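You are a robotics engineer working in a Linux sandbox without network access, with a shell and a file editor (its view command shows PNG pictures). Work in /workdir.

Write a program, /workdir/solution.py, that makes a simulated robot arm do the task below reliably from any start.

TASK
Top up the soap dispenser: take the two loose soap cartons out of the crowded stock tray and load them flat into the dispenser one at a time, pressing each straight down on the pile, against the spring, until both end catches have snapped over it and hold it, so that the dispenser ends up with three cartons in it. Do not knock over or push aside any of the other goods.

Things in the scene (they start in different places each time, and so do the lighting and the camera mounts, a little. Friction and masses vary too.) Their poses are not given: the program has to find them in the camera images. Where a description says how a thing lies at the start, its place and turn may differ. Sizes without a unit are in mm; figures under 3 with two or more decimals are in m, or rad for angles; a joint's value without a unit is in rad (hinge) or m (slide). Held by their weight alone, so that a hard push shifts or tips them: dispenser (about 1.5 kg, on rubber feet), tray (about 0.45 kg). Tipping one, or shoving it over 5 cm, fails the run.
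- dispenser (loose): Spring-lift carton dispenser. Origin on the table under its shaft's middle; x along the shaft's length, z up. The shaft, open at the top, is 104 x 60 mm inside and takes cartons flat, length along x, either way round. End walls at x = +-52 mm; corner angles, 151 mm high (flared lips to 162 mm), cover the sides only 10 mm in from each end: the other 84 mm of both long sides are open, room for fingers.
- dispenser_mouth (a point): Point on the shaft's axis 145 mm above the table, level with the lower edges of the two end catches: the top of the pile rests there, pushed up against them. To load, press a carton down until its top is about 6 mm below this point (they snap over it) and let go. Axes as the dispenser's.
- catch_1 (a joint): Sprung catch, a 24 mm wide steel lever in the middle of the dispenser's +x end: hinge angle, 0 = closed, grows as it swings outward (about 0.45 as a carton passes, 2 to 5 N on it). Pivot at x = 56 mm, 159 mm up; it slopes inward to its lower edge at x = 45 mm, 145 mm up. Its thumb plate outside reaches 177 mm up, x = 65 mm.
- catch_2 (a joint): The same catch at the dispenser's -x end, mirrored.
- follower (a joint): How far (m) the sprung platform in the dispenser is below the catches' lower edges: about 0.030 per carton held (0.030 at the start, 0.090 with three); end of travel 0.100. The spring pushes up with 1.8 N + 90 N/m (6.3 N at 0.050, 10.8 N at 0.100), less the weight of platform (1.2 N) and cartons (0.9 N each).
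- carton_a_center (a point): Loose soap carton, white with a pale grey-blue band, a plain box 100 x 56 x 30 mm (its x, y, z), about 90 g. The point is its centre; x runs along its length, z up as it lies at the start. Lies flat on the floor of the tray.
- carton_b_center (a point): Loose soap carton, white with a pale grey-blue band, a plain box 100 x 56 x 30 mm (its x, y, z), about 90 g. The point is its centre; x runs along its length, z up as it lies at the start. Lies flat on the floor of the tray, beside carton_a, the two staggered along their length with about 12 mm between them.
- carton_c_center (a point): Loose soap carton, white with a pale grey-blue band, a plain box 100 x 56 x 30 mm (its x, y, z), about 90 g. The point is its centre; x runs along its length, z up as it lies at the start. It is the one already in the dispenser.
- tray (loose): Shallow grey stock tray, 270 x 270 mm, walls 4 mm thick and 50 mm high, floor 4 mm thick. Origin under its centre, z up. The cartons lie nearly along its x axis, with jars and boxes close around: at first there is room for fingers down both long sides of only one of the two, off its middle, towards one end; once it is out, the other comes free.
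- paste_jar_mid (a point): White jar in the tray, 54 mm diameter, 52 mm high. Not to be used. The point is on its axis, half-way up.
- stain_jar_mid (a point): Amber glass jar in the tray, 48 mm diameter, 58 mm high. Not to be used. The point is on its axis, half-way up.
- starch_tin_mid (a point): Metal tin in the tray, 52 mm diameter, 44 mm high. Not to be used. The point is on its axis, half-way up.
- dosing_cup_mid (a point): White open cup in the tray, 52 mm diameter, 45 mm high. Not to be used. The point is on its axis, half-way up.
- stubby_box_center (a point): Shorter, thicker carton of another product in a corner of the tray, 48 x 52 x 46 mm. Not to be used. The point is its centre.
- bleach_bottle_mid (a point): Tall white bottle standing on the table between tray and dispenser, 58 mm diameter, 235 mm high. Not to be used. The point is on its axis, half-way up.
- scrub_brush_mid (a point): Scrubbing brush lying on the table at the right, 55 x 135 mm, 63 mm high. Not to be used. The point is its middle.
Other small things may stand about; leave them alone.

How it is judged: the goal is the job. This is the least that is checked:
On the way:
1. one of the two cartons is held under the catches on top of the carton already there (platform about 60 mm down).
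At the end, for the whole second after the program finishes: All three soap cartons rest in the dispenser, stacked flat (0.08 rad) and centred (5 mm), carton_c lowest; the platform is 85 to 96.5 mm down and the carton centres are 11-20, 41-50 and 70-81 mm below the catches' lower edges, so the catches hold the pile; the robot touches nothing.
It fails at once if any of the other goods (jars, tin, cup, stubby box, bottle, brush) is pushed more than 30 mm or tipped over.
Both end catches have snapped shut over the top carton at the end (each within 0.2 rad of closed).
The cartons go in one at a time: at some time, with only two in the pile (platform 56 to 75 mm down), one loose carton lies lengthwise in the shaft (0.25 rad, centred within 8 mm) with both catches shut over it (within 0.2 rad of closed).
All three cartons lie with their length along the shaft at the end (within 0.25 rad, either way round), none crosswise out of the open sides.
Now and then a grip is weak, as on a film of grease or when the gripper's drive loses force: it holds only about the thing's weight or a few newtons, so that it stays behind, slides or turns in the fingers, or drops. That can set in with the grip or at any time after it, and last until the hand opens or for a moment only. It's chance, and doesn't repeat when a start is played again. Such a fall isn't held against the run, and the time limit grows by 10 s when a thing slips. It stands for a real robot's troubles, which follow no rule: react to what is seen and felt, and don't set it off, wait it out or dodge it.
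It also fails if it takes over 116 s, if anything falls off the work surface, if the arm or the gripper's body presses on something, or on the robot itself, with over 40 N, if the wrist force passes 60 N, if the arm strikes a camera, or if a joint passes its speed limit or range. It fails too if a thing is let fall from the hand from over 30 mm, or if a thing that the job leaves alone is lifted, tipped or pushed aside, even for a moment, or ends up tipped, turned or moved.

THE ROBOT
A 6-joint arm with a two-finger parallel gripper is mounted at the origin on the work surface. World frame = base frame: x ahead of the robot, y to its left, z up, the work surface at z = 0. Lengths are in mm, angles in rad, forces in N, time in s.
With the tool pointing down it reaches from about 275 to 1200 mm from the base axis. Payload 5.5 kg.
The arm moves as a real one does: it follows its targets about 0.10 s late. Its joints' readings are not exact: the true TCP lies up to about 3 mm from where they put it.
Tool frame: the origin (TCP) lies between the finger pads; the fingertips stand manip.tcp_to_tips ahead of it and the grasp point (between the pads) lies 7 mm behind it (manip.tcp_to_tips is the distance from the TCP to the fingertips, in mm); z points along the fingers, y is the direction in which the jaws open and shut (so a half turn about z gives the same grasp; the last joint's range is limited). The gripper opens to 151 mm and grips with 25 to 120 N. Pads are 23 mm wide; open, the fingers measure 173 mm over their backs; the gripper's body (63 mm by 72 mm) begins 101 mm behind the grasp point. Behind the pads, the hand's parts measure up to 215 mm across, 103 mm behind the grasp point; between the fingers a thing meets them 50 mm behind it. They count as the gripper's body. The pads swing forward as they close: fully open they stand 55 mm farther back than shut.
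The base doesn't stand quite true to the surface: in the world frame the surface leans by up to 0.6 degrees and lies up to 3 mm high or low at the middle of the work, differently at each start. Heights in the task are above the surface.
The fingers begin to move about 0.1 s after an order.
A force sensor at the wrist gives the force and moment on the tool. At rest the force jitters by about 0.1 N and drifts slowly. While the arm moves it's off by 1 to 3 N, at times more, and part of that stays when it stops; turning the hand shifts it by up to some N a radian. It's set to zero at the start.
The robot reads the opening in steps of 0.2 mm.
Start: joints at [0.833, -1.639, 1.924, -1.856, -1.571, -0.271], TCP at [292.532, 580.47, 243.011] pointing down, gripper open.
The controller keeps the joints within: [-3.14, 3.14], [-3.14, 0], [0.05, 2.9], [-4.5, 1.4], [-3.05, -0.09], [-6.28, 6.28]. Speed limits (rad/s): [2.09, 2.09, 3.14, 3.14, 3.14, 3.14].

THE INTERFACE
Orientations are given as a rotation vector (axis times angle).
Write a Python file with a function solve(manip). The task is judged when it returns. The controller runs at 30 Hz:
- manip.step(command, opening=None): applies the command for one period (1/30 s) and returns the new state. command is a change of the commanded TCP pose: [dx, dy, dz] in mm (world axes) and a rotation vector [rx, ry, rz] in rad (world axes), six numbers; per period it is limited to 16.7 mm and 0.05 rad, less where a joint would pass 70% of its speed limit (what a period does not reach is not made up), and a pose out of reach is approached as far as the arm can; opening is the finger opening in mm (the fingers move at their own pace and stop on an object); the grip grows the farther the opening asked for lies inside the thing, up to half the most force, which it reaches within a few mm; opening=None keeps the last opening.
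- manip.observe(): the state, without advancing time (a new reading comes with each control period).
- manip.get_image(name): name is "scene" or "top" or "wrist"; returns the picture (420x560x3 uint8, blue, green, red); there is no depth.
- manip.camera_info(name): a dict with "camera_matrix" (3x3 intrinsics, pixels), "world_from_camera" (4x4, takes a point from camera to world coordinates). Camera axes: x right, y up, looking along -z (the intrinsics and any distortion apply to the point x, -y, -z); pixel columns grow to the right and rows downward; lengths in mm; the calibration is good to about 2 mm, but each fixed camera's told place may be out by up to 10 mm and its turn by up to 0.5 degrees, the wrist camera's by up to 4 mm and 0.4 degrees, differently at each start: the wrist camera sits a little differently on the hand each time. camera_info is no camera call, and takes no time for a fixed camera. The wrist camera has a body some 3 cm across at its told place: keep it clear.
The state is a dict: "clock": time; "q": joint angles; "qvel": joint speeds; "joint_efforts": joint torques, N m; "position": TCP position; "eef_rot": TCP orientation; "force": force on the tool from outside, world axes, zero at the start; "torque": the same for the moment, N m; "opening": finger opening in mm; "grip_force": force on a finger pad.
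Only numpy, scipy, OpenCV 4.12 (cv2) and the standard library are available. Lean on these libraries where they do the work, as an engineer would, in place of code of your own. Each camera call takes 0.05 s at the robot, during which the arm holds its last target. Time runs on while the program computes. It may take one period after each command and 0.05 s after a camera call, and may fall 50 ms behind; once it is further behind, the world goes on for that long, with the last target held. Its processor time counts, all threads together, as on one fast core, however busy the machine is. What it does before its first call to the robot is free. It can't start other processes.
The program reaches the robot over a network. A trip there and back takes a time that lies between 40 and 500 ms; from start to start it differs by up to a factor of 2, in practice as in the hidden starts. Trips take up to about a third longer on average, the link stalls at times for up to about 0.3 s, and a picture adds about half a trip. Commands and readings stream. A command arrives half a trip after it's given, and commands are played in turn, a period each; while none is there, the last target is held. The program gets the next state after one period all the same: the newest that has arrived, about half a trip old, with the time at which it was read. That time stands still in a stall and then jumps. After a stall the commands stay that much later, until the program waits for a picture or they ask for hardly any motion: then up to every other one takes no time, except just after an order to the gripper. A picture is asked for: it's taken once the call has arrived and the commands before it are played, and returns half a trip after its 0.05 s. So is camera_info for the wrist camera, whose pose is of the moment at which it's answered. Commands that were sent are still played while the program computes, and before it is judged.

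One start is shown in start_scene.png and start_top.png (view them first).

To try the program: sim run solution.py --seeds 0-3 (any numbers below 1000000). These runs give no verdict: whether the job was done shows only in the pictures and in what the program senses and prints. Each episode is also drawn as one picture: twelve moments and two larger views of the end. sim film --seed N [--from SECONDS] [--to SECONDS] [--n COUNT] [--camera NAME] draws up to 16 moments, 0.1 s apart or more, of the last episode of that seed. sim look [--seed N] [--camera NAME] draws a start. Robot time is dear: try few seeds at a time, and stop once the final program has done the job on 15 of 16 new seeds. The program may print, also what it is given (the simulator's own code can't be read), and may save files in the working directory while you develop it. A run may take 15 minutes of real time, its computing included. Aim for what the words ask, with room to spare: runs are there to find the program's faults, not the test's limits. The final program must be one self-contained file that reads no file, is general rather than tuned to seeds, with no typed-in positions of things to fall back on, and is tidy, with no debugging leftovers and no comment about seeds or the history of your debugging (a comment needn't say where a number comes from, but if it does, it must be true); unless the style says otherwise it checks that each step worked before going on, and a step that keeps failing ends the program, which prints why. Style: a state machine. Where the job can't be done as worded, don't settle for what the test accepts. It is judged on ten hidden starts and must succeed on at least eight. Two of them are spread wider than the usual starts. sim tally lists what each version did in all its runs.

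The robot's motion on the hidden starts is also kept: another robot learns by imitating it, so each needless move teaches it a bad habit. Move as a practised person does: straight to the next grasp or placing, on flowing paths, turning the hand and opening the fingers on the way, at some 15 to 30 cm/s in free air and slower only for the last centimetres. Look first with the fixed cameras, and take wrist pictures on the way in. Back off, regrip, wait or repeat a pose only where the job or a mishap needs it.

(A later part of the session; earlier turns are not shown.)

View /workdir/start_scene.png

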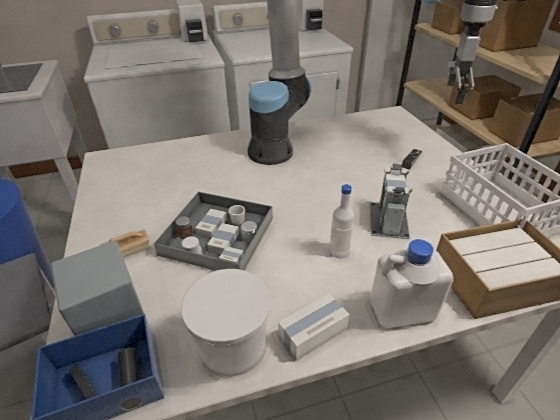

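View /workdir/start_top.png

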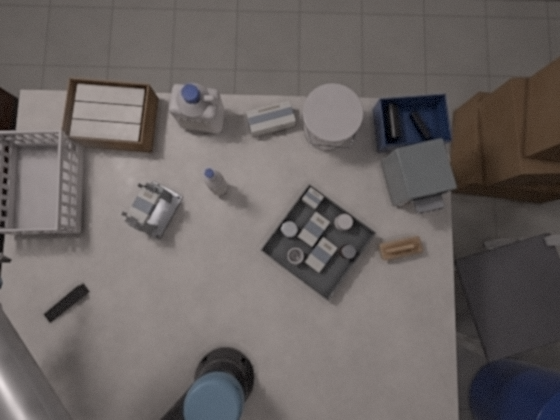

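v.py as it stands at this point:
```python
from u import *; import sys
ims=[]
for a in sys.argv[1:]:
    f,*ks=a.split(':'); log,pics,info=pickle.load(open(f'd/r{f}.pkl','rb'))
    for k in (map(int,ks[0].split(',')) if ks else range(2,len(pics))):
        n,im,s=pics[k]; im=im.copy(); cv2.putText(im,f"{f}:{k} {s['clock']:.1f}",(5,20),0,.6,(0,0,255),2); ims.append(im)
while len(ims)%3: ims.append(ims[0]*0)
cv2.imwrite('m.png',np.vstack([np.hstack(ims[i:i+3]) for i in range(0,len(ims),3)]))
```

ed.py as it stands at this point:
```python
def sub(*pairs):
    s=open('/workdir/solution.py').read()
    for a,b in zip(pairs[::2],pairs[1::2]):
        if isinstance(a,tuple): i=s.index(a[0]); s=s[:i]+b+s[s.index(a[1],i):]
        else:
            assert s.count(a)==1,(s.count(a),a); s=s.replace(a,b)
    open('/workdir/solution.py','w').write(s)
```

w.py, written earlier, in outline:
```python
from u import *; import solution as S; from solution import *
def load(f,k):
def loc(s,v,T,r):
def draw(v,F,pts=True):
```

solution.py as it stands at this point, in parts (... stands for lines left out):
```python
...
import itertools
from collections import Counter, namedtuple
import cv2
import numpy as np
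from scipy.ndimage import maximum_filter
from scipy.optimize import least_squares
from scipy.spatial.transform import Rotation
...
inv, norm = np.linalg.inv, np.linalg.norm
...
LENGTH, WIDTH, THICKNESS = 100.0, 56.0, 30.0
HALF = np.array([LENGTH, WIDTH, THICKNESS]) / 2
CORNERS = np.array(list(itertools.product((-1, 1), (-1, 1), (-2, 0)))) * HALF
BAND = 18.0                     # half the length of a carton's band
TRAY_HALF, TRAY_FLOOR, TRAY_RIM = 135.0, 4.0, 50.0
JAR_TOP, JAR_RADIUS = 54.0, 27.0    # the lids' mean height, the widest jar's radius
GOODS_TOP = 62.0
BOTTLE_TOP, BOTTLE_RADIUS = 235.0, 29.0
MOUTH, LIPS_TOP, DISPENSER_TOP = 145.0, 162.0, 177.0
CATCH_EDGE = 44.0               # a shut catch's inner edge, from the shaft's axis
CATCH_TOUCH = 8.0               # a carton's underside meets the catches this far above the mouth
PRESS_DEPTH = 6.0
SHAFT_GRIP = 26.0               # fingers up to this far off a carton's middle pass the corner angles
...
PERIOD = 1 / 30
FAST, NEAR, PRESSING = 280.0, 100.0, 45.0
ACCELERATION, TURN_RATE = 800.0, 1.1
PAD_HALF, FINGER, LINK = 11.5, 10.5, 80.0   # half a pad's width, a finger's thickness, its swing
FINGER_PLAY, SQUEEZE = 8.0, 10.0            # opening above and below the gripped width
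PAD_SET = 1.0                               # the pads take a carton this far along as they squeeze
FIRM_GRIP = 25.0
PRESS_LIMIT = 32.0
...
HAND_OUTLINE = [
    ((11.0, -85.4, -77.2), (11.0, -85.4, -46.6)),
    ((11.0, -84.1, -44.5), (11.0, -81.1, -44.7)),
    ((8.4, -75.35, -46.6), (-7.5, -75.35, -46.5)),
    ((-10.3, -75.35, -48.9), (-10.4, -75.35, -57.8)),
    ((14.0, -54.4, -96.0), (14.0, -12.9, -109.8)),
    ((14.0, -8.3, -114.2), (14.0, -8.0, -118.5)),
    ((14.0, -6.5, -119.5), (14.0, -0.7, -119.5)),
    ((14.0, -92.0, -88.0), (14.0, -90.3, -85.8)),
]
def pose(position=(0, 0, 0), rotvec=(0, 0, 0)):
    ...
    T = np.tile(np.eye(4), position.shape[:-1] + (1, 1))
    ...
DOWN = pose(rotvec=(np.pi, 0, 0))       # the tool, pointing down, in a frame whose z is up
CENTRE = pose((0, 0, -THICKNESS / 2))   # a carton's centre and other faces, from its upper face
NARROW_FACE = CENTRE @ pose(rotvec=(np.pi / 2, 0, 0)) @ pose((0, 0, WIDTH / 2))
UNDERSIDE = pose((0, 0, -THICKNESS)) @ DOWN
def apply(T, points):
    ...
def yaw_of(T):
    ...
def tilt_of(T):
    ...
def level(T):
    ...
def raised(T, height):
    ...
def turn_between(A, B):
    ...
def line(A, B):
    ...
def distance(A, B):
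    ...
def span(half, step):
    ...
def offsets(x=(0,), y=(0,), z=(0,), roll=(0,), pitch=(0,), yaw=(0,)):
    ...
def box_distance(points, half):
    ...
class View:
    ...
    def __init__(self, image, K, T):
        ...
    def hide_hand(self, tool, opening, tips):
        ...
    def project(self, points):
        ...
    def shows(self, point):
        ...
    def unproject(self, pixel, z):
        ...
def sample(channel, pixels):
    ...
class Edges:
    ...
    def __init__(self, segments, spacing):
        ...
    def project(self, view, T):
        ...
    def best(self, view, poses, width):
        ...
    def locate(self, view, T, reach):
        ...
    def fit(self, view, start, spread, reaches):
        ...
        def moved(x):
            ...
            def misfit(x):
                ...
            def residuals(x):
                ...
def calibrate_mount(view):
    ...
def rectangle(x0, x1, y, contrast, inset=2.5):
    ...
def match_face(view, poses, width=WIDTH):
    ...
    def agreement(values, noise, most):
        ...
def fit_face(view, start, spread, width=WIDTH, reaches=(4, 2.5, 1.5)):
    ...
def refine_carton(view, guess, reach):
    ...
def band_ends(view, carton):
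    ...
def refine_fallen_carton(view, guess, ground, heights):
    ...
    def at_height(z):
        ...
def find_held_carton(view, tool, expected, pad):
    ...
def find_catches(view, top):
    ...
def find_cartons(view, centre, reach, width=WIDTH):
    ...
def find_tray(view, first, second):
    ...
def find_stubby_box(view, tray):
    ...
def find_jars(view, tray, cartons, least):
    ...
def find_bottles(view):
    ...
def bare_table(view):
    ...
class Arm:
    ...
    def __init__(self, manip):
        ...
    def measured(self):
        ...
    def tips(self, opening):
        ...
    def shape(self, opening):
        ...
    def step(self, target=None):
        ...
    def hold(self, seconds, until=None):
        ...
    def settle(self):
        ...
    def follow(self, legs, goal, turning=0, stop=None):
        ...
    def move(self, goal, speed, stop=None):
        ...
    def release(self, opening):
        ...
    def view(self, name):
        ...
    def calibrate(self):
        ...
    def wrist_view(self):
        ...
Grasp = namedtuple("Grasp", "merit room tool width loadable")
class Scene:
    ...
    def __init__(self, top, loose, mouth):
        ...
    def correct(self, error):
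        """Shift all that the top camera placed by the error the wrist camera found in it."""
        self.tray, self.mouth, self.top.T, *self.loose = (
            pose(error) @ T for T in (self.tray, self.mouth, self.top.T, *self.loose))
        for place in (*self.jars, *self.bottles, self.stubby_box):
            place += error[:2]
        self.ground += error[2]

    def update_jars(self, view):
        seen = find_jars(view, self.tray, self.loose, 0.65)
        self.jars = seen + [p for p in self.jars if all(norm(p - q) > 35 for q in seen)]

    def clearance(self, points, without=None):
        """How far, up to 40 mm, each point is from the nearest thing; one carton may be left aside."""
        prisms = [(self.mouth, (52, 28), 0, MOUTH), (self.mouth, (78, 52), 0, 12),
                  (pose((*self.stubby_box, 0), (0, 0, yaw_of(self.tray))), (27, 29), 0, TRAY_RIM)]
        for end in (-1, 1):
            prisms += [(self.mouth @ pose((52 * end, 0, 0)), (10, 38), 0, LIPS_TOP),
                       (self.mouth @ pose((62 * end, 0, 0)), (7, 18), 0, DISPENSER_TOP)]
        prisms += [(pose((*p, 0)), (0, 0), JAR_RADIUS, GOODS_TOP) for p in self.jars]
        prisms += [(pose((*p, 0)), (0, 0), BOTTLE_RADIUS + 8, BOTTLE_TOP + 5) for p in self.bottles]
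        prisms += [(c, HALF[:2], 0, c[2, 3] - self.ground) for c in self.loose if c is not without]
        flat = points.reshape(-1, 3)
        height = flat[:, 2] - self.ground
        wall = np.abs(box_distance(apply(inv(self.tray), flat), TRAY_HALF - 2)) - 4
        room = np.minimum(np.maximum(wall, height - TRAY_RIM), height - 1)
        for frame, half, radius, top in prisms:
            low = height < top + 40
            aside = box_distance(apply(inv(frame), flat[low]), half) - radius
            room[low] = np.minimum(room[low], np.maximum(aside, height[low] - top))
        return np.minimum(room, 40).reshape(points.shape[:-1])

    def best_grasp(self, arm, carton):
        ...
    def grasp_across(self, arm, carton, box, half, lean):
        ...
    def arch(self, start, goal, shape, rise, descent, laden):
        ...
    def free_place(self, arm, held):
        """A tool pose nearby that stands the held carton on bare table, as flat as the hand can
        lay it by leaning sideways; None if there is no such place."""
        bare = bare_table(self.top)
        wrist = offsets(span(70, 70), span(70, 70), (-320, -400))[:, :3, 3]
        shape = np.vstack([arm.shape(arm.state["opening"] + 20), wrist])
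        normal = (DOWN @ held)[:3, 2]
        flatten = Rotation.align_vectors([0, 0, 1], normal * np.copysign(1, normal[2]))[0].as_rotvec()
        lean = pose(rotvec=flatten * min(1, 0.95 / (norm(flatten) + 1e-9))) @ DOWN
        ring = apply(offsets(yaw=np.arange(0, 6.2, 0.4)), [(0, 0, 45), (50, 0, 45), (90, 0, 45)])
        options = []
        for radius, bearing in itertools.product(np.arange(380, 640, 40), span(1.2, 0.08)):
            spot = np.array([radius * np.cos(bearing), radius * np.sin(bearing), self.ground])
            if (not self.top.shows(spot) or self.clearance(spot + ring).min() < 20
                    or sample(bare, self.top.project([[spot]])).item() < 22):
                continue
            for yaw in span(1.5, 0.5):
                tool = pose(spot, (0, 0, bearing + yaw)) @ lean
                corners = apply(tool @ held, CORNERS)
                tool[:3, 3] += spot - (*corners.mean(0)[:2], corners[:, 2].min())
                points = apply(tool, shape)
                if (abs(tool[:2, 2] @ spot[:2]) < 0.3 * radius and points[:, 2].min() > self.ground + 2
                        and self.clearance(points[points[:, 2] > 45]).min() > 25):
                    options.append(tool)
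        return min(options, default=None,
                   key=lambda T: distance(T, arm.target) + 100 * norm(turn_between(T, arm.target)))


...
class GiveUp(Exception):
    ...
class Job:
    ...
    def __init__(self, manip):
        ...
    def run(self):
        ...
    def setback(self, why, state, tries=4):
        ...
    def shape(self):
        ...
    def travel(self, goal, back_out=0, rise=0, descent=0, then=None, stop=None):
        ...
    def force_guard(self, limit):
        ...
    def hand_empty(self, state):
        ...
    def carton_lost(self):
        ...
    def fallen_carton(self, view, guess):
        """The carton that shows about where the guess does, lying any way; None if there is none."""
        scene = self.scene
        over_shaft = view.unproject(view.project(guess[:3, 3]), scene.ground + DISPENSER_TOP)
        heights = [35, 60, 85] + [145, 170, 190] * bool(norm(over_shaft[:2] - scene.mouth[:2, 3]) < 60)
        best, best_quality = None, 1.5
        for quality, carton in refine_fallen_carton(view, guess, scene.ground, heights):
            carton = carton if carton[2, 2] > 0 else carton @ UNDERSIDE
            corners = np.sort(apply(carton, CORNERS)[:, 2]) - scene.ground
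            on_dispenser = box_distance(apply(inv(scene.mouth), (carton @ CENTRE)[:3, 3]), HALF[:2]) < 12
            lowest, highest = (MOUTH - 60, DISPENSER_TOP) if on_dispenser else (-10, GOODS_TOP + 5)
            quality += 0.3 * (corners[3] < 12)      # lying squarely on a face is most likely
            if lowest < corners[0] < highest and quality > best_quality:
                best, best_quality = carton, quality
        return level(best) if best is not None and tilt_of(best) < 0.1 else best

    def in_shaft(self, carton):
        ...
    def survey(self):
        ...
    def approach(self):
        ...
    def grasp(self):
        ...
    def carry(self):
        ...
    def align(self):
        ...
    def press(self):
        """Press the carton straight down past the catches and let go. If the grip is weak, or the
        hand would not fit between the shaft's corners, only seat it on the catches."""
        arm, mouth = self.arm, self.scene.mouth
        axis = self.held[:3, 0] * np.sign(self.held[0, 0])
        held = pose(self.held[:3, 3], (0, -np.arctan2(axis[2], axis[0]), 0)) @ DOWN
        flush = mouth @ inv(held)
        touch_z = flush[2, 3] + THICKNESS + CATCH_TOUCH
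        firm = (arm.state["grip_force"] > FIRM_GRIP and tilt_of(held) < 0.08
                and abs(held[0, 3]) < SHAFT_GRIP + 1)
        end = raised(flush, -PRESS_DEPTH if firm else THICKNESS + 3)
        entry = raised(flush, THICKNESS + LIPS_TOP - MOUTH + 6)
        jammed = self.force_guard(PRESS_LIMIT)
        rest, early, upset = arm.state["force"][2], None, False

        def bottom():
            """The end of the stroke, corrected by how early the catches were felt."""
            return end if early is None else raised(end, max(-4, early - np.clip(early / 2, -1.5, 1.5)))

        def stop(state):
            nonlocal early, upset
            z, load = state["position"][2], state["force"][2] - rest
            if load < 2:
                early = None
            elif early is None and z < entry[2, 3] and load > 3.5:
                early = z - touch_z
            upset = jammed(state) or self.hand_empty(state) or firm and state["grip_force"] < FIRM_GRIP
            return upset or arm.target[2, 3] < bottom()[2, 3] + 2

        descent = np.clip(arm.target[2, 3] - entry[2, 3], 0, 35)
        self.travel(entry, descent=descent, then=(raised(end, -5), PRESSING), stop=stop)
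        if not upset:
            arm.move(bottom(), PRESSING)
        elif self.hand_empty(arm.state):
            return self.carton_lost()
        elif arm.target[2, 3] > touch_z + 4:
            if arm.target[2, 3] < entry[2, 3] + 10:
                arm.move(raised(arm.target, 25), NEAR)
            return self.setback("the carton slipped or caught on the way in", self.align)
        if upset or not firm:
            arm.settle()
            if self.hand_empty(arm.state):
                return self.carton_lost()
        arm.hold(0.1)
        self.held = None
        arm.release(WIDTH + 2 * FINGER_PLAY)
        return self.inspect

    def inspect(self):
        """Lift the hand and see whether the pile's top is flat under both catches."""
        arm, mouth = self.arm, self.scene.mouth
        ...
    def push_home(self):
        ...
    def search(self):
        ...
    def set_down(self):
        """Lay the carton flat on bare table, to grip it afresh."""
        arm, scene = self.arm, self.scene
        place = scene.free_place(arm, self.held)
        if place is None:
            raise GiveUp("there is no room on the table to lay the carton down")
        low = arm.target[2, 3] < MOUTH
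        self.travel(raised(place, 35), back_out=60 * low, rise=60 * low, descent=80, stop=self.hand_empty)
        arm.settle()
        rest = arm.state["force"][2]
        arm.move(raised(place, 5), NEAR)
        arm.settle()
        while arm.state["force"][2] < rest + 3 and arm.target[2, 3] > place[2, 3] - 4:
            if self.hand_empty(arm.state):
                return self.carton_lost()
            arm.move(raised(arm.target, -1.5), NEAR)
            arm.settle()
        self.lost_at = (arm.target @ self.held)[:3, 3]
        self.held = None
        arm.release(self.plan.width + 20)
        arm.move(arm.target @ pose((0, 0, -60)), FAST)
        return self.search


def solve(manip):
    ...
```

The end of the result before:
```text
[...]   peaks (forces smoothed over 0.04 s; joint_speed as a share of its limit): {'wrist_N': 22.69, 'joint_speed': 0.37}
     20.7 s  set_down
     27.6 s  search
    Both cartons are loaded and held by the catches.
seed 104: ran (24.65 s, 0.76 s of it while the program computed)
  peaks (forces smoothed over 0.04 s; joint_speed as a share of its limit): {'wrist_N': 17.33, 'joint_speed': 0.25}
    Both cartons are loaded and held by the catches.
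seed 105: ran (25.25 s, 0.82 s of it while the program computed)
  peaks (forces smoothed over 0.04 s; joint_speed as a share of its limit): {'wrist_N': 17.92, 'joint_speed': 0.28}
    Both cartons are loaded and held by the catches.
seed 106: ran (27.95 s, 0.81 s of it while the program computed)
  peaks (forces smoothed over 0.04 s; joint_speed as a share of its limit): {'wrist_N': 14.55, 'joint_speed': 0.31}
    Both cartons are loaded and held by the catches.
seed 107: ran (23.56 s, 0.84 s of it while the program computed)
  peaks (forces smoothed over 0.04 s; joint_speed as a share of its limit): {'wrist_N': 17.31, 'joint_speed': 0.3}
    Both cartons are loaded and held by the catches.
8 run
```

```bash
cd /workdir; ls pics | grep _103; cp pics/film_*_103.png m2.png; echo None > fault.txt; sim run dev.py --seeds 103 | tee o.txt; python3 v.py $(grep -o 'r[0-9]*.pkl' o.txt | tr -dc 0-9)
```

View /workdir/m2.png

View /workdir/m.png

```text
film_46_103.png
seed 103: ran (44.33 s, 2.1 s of it while the program computed)
  peaks (forces smoothed over 0.04 s; joint_speed as a share of its limit): {'wrist_N': 33.09, 'joint_speed': 0.37}
  printed:
      0.0 s  survey
      0.0 s  approach
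                . refine_carton (([ 468.2, -162.2,   33. ]), ([  0. ,   0. , -10.4]))
                . refine_carton (([ 407.2, -221.4,   31.5]), ([  0. ,   0. , -11.3]))
      5.8 s  grasp
                . grasp ((([-21. ,   0. , -16.1]), ([-180.,    0.,    0.])), 8.4, 56.0)
      7.7 s  carry
     10.0 s  align
                . refine_carton (([566.1, 199.9, 144.8]), ([ 0. ,  0. , 24.2]))
                . find_held_carton (([-21. ,   0. , -16.1]), ([-180.,    0.,    0.]))
     10.7 s  press
     13.2 s  inspect
                . refine_carton (([565.8, 200.1, 144.2]), ([ 0. ,  0. , 24.4]))
                . find_catches [-40.5  44.2]
     14.8 s  approach
                . refine_carton (([ 407.8, -221.4,   31.1]), ([  0. ,   0. , -11.4]))
     17.8 s  grasp
                . grasp ((([  2. ,   0. , -28.6]), ([180.,   0., -90.])), 10.6, 100.0)
     20.8 s  carry
     20.8 s  set_down
     28.9 s  search
                . fallen_carton (([ 309.8, -441.7,   27.1]), ([  0. ,   0. , -22.3]))
     31.0 s  approach
                . refine_carton (([ 309.7, -442.9,   28.1]), ([  0. ,   0. , -22.3]))
     33.4 s  grasp
                . grasp ((([  2. ,   0. , -16.1]), ([-180.,    0.,    0.])), 6.8, 56.0)
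     35.1 s  carry
     38.5 s  align
                . find_held_carton (([  2. ,   0. , -16.1]), ([-180.,    0.,    0.]))
     39.2 s  press
     41.3 s  inspect
                . refine_carton (([565.7, 200.4, 144.6]), ([ 0. ,  0. , 24.2]))
                . find_catches [-41.8  42.8]
    Both cartons are loaded and held by the catches.
    log /workdir/d/r1916911.pkl
seed 103 drawn, picture: /workdir/pics/film_47_103.png
1 run
```

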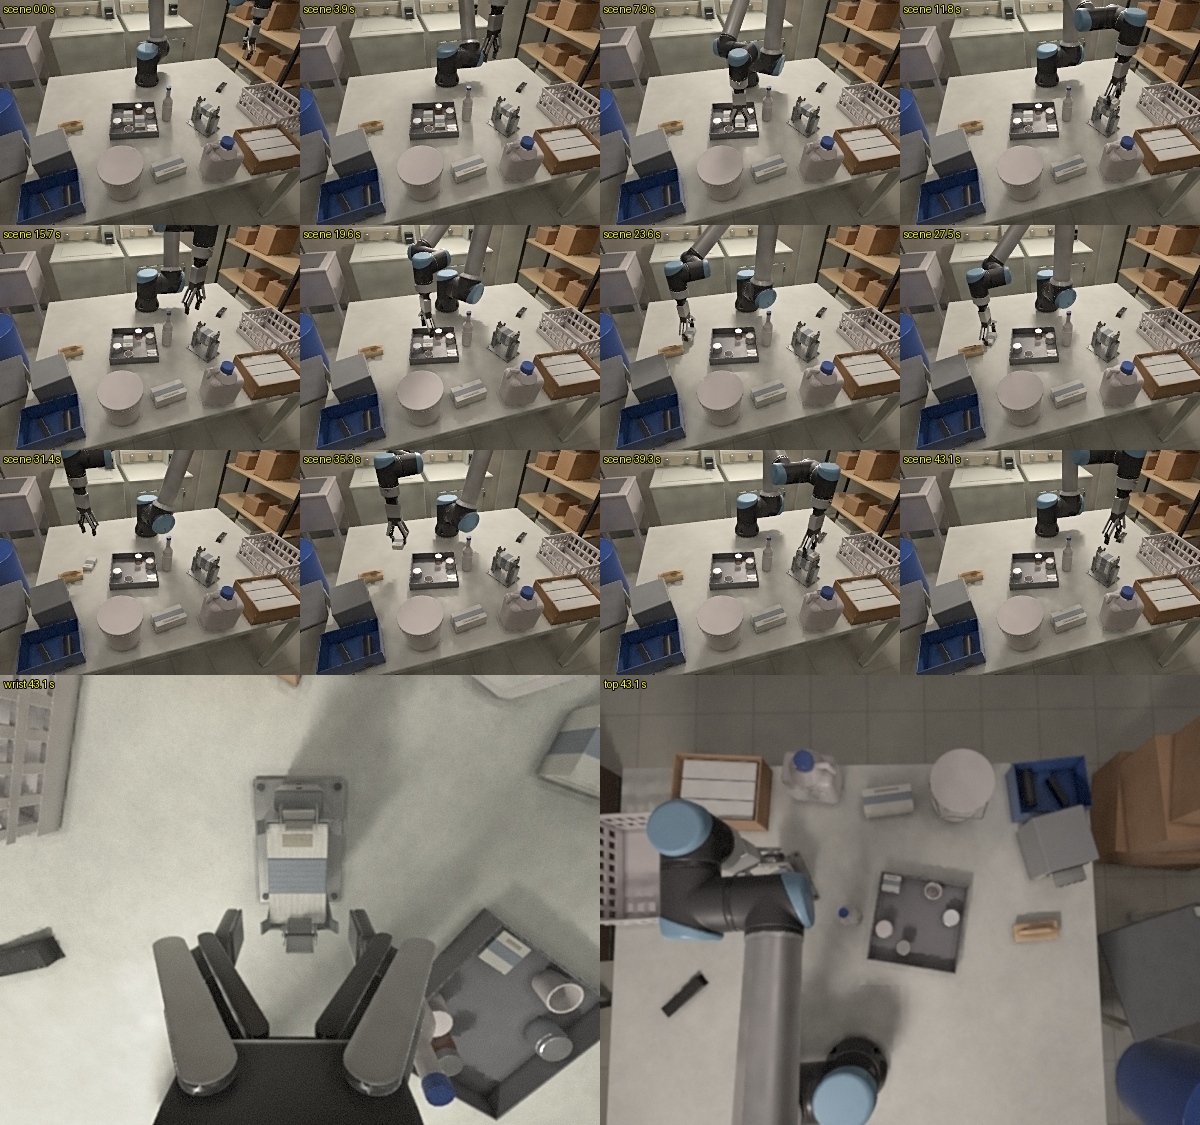

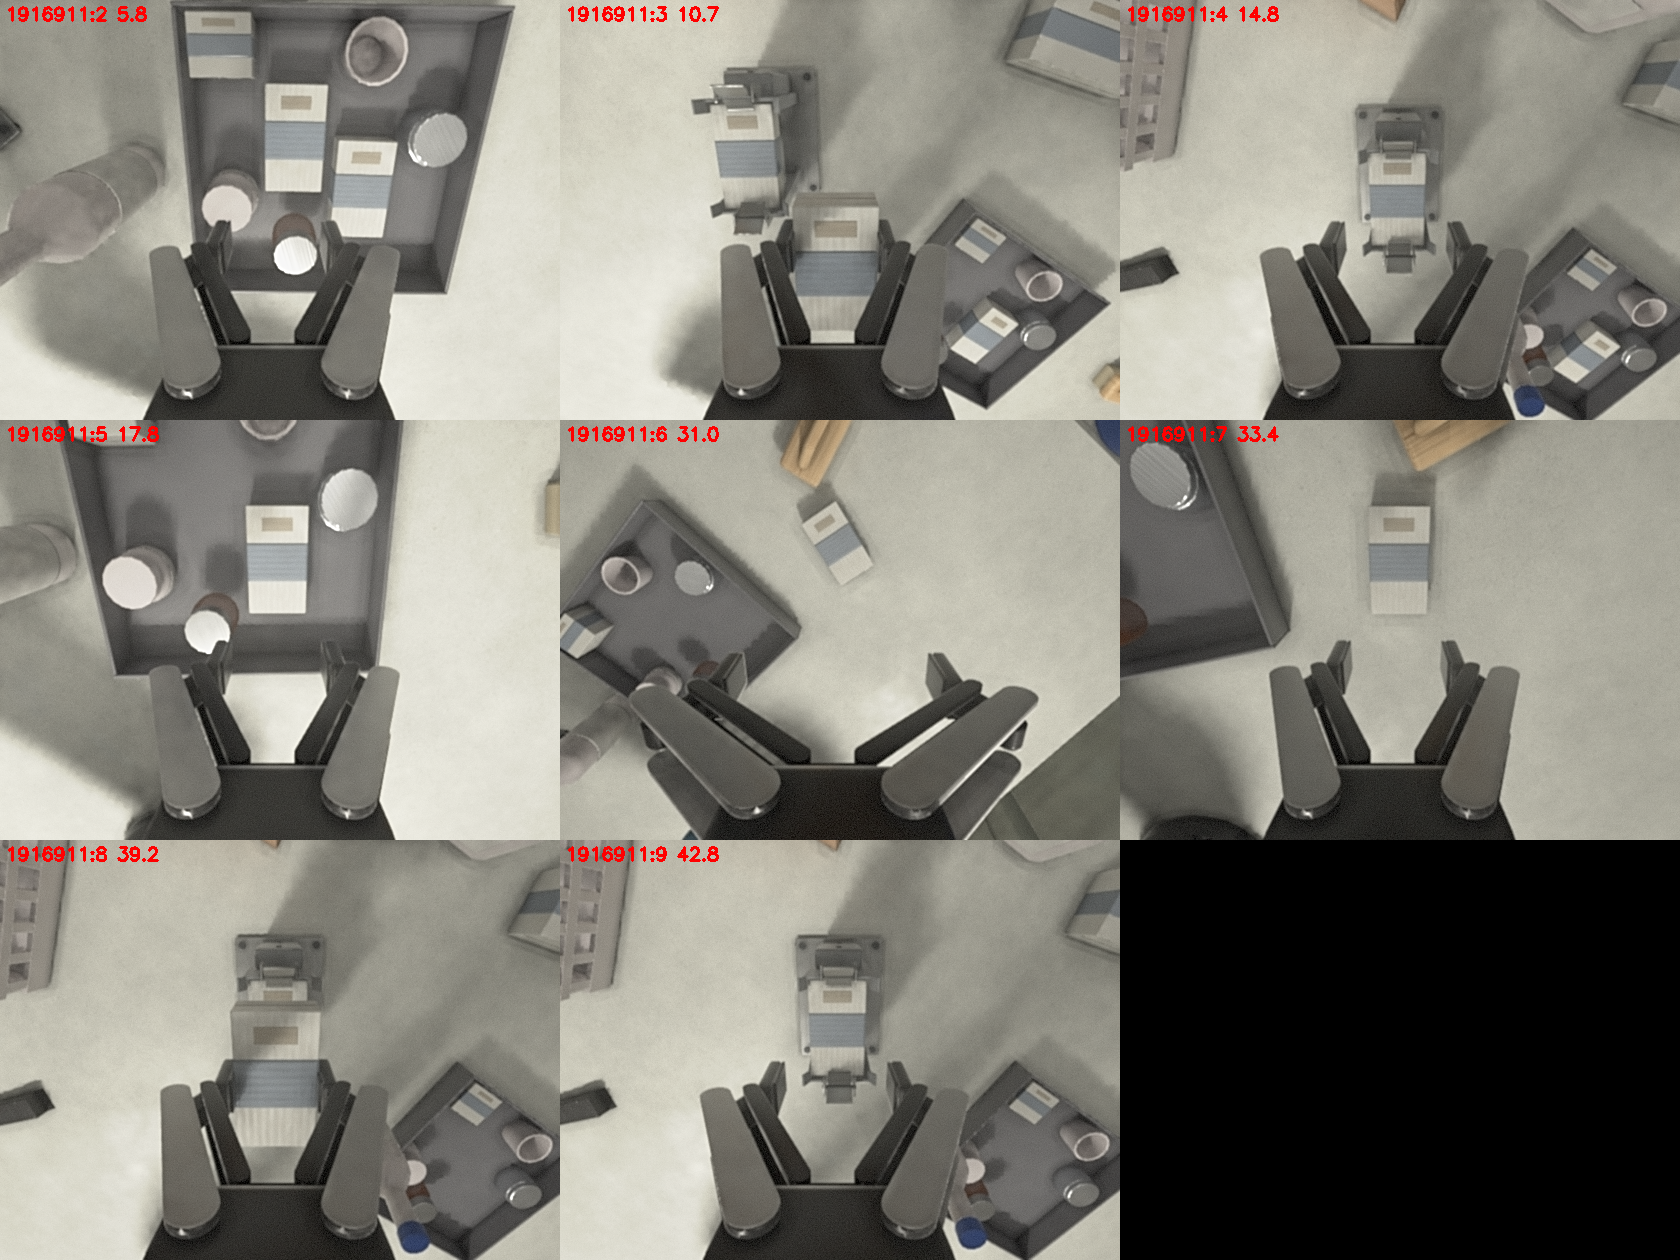

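```bash
cd /workdir; python3 - <<'E'
from ed import sub
sub(("    def update_jars","    def clearance"),'''    def update_jars(self, view):
        """Move each jar to the lid that a closer view shows near it. Other circles are shadows."""
        seen = find_jars(view, self.tray, self.loose, 0.65)
        self.jars = [next((q for q in seen if norm(p - q) < 25), p) for p in self.jars]

''',
".item() < 22",".item() < 30",
"            if lowest < corners[0] < highest and quality > best_quality:\n",
"            sight = line(carton @ CENTRE, view.T)[60::5]\n            if (quality > best_quality and lowest < corners[0] < highest\n                    and scene.clearance(sight).min() > -8):\n",
("        arm.settle()\n        rest = arm.state","        self.lost_at = (arm.target @ self.held)"),'''        arm.settle()
        if self.hand_empty(arm.state):
            return self.carton_lost()
        rest = arm.state["force"][2]
        arm.move(raised(place, 5), NEAR)
        if tilt_of(place @ self.held) > 0.2:    # it has to topple: feel for the table first
            arm.settle()
            while arm.state["force"][2] < rest + 3 and arm.target[2, 3] > place[2, 3] - 4:
                arm.move(raised(arm.target, -1), NEAR)
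                arm.settle()
''')
E
cat > t9.py <<'E'
from w import *; import glob
# jar refinement over every recorded start: shift between top and wrist estimates
class M:
    tcp_to_tips=11.
    def __init__(s,f): s.log,s.pics,s.info=pickle.load(open(f,'rb')); s.k=-1
    def observe(s): return s.pics[max(s.k,0)][2]
    def get_image(s,n): s.k+=1; return s.pics[s.k][1]
    def camera_info(s,n): return s.info[n]
for f in sorted(glob.glob('d/r*.pkl'))[6:]:
    j=Job(M(f)); j.survey(); sc=j.scene; v,T=load(f[3:-4],2)
    k=np.argmin([distance(c,T@pose((50,0,0))) for c in sc.loose]); c=refine_carton(v,sc.loose[k],28); e=c[:3,3]-sc.loose[k][:3,3]; sc.correct(e)
    a=np.array(sc.jars); sc.update_jars(v); print(f,e,norm(a-sc.jars,axis=1))
E
python3 t9.py; sim run solution.py --seeds 200-215 | grep -v -E ' s  (survey|approach|grasp|carry|align|press|inspect)$|printed|drawn' | sed 's/(forces smoothed.*limit)//'
```

```text
d/r1734326.pkl [-11.13  -4.27   4.98] [ 9.12  4.5   2.12 10.61]
d/r1734350.pkl [0.31 7.21 0.36] [3.35 3.   1.5  3.35]
d/r1734427.pkl [4.33 3.07 4.41] [4.74 3.35 6.71 7.5 ]
d/r1734631.pkl [  8.27 -14.37   2.72] [2.12 0.   3.35 3.  ]
d/r1774814.pkl [1.5  3.55 4.68] [2.12 0.   1.5  3.35]
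d/r1775737.pkl [4.33 3.07 4.41] [4.74 3.35 6.71 7.5 ]
d/r1777266.pkl [2.41 0.52 2.44] [0.   2.12 4.74 3.  ]
d/r1777467.pkl [4.41 4.58 6.05] [6.18 1.5  4.74 4.24]
d/r1880041.pkl [12.78  4.41 -1.88] [4.5  6.18 4.24 1.5 ]
d/r1882575.pkl [-8.36 -2.96  1.54] [3.35 6.   2.12 3.35]
d/r1882604.pkl [-1.34  0.01  5.4 ] [6.18 4.74 6.71 5.41]
d/r1886620.pkl [-0.95  6.7   2.22] [5.41 4.74 3.35 1.5 ]
d/r1887501.pkl [-8.41 -5.78  2.34] [3.35 1.5  3.35 4.5 ]
d/r1888132.pkl [-0.69 -5.26  3.47] [0.   4.24 3.35 2.12]
d/r1916911.pkl [ -0.68 -16.51  -1.05] [5.41 1.5  4.5  1.5 ]
seed 200: ran (28.85 s, 0.92 s of it while the program computed)
  peaks : {'wrist_N': 18.52, 'joint_speed': 0.29}
             the carton stayed behind
    Both cartons are loaded and held by the catches.
seed 201: ran (25.49 s, 0.78 s of it while the program computed)
  peaks : {'wrist_N': 14.85, 'joint_speed': 0.29}
    Both cartons are loaded and held by the catches.
seed 202: ran (26.53 s, 0.84 s of it while the program computed)
  peaks : {'wrist_N': 15.08, 'joint_speed': 0.32}
    Both cartons are loaded and held by the catches.
seed 203: ran (26.99 s, 0.79 s of it while the program computed)
  peaks : {'wrist_N': 14.64, 'joint_speed': 0.33}
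    Both cartons are loaded and held by the catches.
seed 204: ran (27.19 s, 0.78 s of it while the program computed)
  peaks : {'wrist_N': 18.29, 'joint_speed': 0.32}
    Both cartons are loaded and held by the catches.
seed 205: ran (30.86 s, 0.81 s of it while the program computed)
  peaks : {'wrist_N': 15.48, 'joint_speed': 0.3}
             the catches do not hold the carton
     12.8 s  push_home
             the catches do not hold the carton
     26.6 s  push_home
    Both cartons are loaded and held by the catches.
seed 206: ran (25.77 s, 0.82 s of it while the program computed)
  peaks : {'wrist_N': 19.34, 'joint_speed': 0.39}
    Both cartons are loaded and held by the catches.
seed 207: ran (30.27 s, 0.78 s of it while the program computed)
  peaks : {'wrist_N': 16.7, 'joint_speed': 0.26}
             the catches do not hold the carton
     13.6 s  push_home
    Both cartons are loaded and held by the catches.
seed 208: ran (27.07 s, 0.76 s of it while the program computed)
  peaks : {'wrist_N': 14.54, 'joint_speed': 0.29}
    Both cartons are loaded and held by the catches.
seed 209: ran (27.99 s, 0.75 s of it while the program computed)
  peaks : {'wrist_N': 16.32, 'joint_speed': 0.39}
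    Both cartons are loaded and held by the catches.
seed 210: ran (28.79 s, 0.97 s of it while the program computed)
  peaks : {'wrist_N': 15.49, 'joint_speed': 0.28}
    Both cartons are loaded and held by the catches.
seed 211: ran (24.93 s, 0.75 s of it while the program computed)
  peaks : {'wrist_N': 16.03, 'joint_speed': 0.32}
    Both cartons are loaded and held by the catches.
seed 212: ran (30.22 s, 0.88 s of it while the program computed)
  peaks : {'wrist_N': 14.97, 'joint_speed': 0.39}
    Both cartons are loaded and held by the catches.
seed 213: ran (27.57 s, 0.9 s of it while the program computed)
  peaks : {'wrist_N': 15.32, 'joint_speed': 0.28}
    Both cartons are loaded and held by the catches.
seed 214: ran (27.37 s, 0.81 s of it while the program computed)
  peaks : {'wrist_N': 16.75, 'joint_speed': 0.38}
    Both cartons are loaded and held by the catches.
seed 215: ran (29.84 s, 1.35 s of it while the program computed)
  peaks : {'wrist_N': 14.82, 'joint_speed': 0.33}
             the carton stayed behind
    Both cartons are loaded and held by the catches.
16 run
```

```bash
cd /workdir; cat > chk.py <<'E'
import cv2,numpy as np,glob,subprocess,sys
A=[];B=[]
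for s in range(int(sys.argv[1]),int(sys.argv[1])+16):
    im=cv2.imread(sorted(glob.glob(f'pics/film_*_{s}.png'))[-1]); w=im[675:,:600]; t=cv2.resize(im[675:,600:],(560,420))
    a=cv2.resize(w[110:300,235:355],None,fx=2,fy=2,interpolation=cv2.INTER_CUBIC); cv2.putText(a,str(s),(5,15),0,.5,(0,0,255)); A.append(a)
    t0=cv2.imread(subprocess.run(f'sim look --seed {s} --camera top',shell=True,capture_output=True,text=True).stdout.split()[-1])
    g0,g1=t0.mean(2),t.mean(2); g0*=np.median(g1[100:330]/(g0[100:330]+1)); b=np.uint8(np.clip(np.dstack([g1,g1,g0])*1.3,0,255))[90:330,50:450].copy(); b=cv2.resize(b,None,fx=1.2,fy=1.2); cv2.putText(b,str(s),(5,15),0,.5,(0,255,0)); B.append(b)
cv2.imwrite('m.png',np.vstack([np.hstack(A[:8]),np.hstack(A[8:])])); cv2.imwrite('m2.png',np.vstack([np.hstack(B[i:i+4]) for i in range(0,16,4)]))
E
python3 chk.py 200; cp $(sim film --seed 205 --from 22.5 --to 26 --n 12 --camera wrist | cut -d' ' -f2) m3.png; sim run dev.py --seeds 205 | tee o.txt
```

View /workdir/m.png

View /workdir/m2.png

View /workdir/m3.png

```text
seed 205: ran (30.87 s, 0.82 s of it while the program computed)
  peaks (forces smoothed over 0.04 s; joint_speed as a share of its limit): {'wrist_N': 15.02, 'joint_speed': 0.3}
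  printed:
      0.0 s  survey
      0.0 s  approach
                . refine_carton (([527.4, 255.1,  36.8]), ([  0. ,   0. , -37.5]))
                . refine_carton (([443.7, 233.1,  35.2]), ([  0.,   0., -38.]))
      4.1 s  grasp
                . grasp ((([-17. ,   0. , -16.1]), ([180.,   0.,  -0.])), 8.3, 56.0)
      5.8 s  carry
      8.1 s  align
                . refine_carton (([ 533.4, -251.9,  146.4]), ([  0. ,   0. , -21.6]))
                . find_held_carton (([-17. ,   0. , -16.1]), ([180.,   0.,  -0.]))
      8.6 s  press
     11.3 s  inspect
                . refine_carton (([ 533.1, -251.4,  146.5]), ([  0. ,   0. , -21.7]))
                . find_catches [-41.8  52.8]
             the catches do not hold the carton
     12.6 s  push_home
     14.1 s  inspect
                . refine_carton (([ 533. , -251.4,  144.5]), ([  0. ,   0. , -21.6]))
                . find_catches [-41.8  43.5]
     15.4 s  approach
                . refine_carton (([444.6, 233.2,  36.4]), ([  0. ,   0. , -37.6]))
     18.3 s  grasp
                . grasp ((([  2. ,   0. , -16.1]), ([180.,   0.,   0.])), 9.3, 56.0)
     20.1 s  carry
     22.7 s  align
                . find_held_carton (([  2. ,   0. , -16.1]), ([180.,   0.,   0.]))
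     23.2 s  press
     25.3 s  inspect
                . refine_carton (([ 532.9, -251.1,  145.8]), ([  0. ,   0. , -21.6]))
                . find_catches [-41.5  52.8]
             the catches do not hold the carton
     26.6 s  push_home
     28.1 s  inspect
                . refine_carton (([ 533. , -251.3,  146.1]), ([  0. ,   0. , -21.8]))
                . find_catches [-40.5  44. ]
    Both cartons are loaded and held by the catches.
    log /workdir/d/r1938466.pkl
seed 205 drawn, picture: /workdir/pics/film_64_205.png
1 run
```

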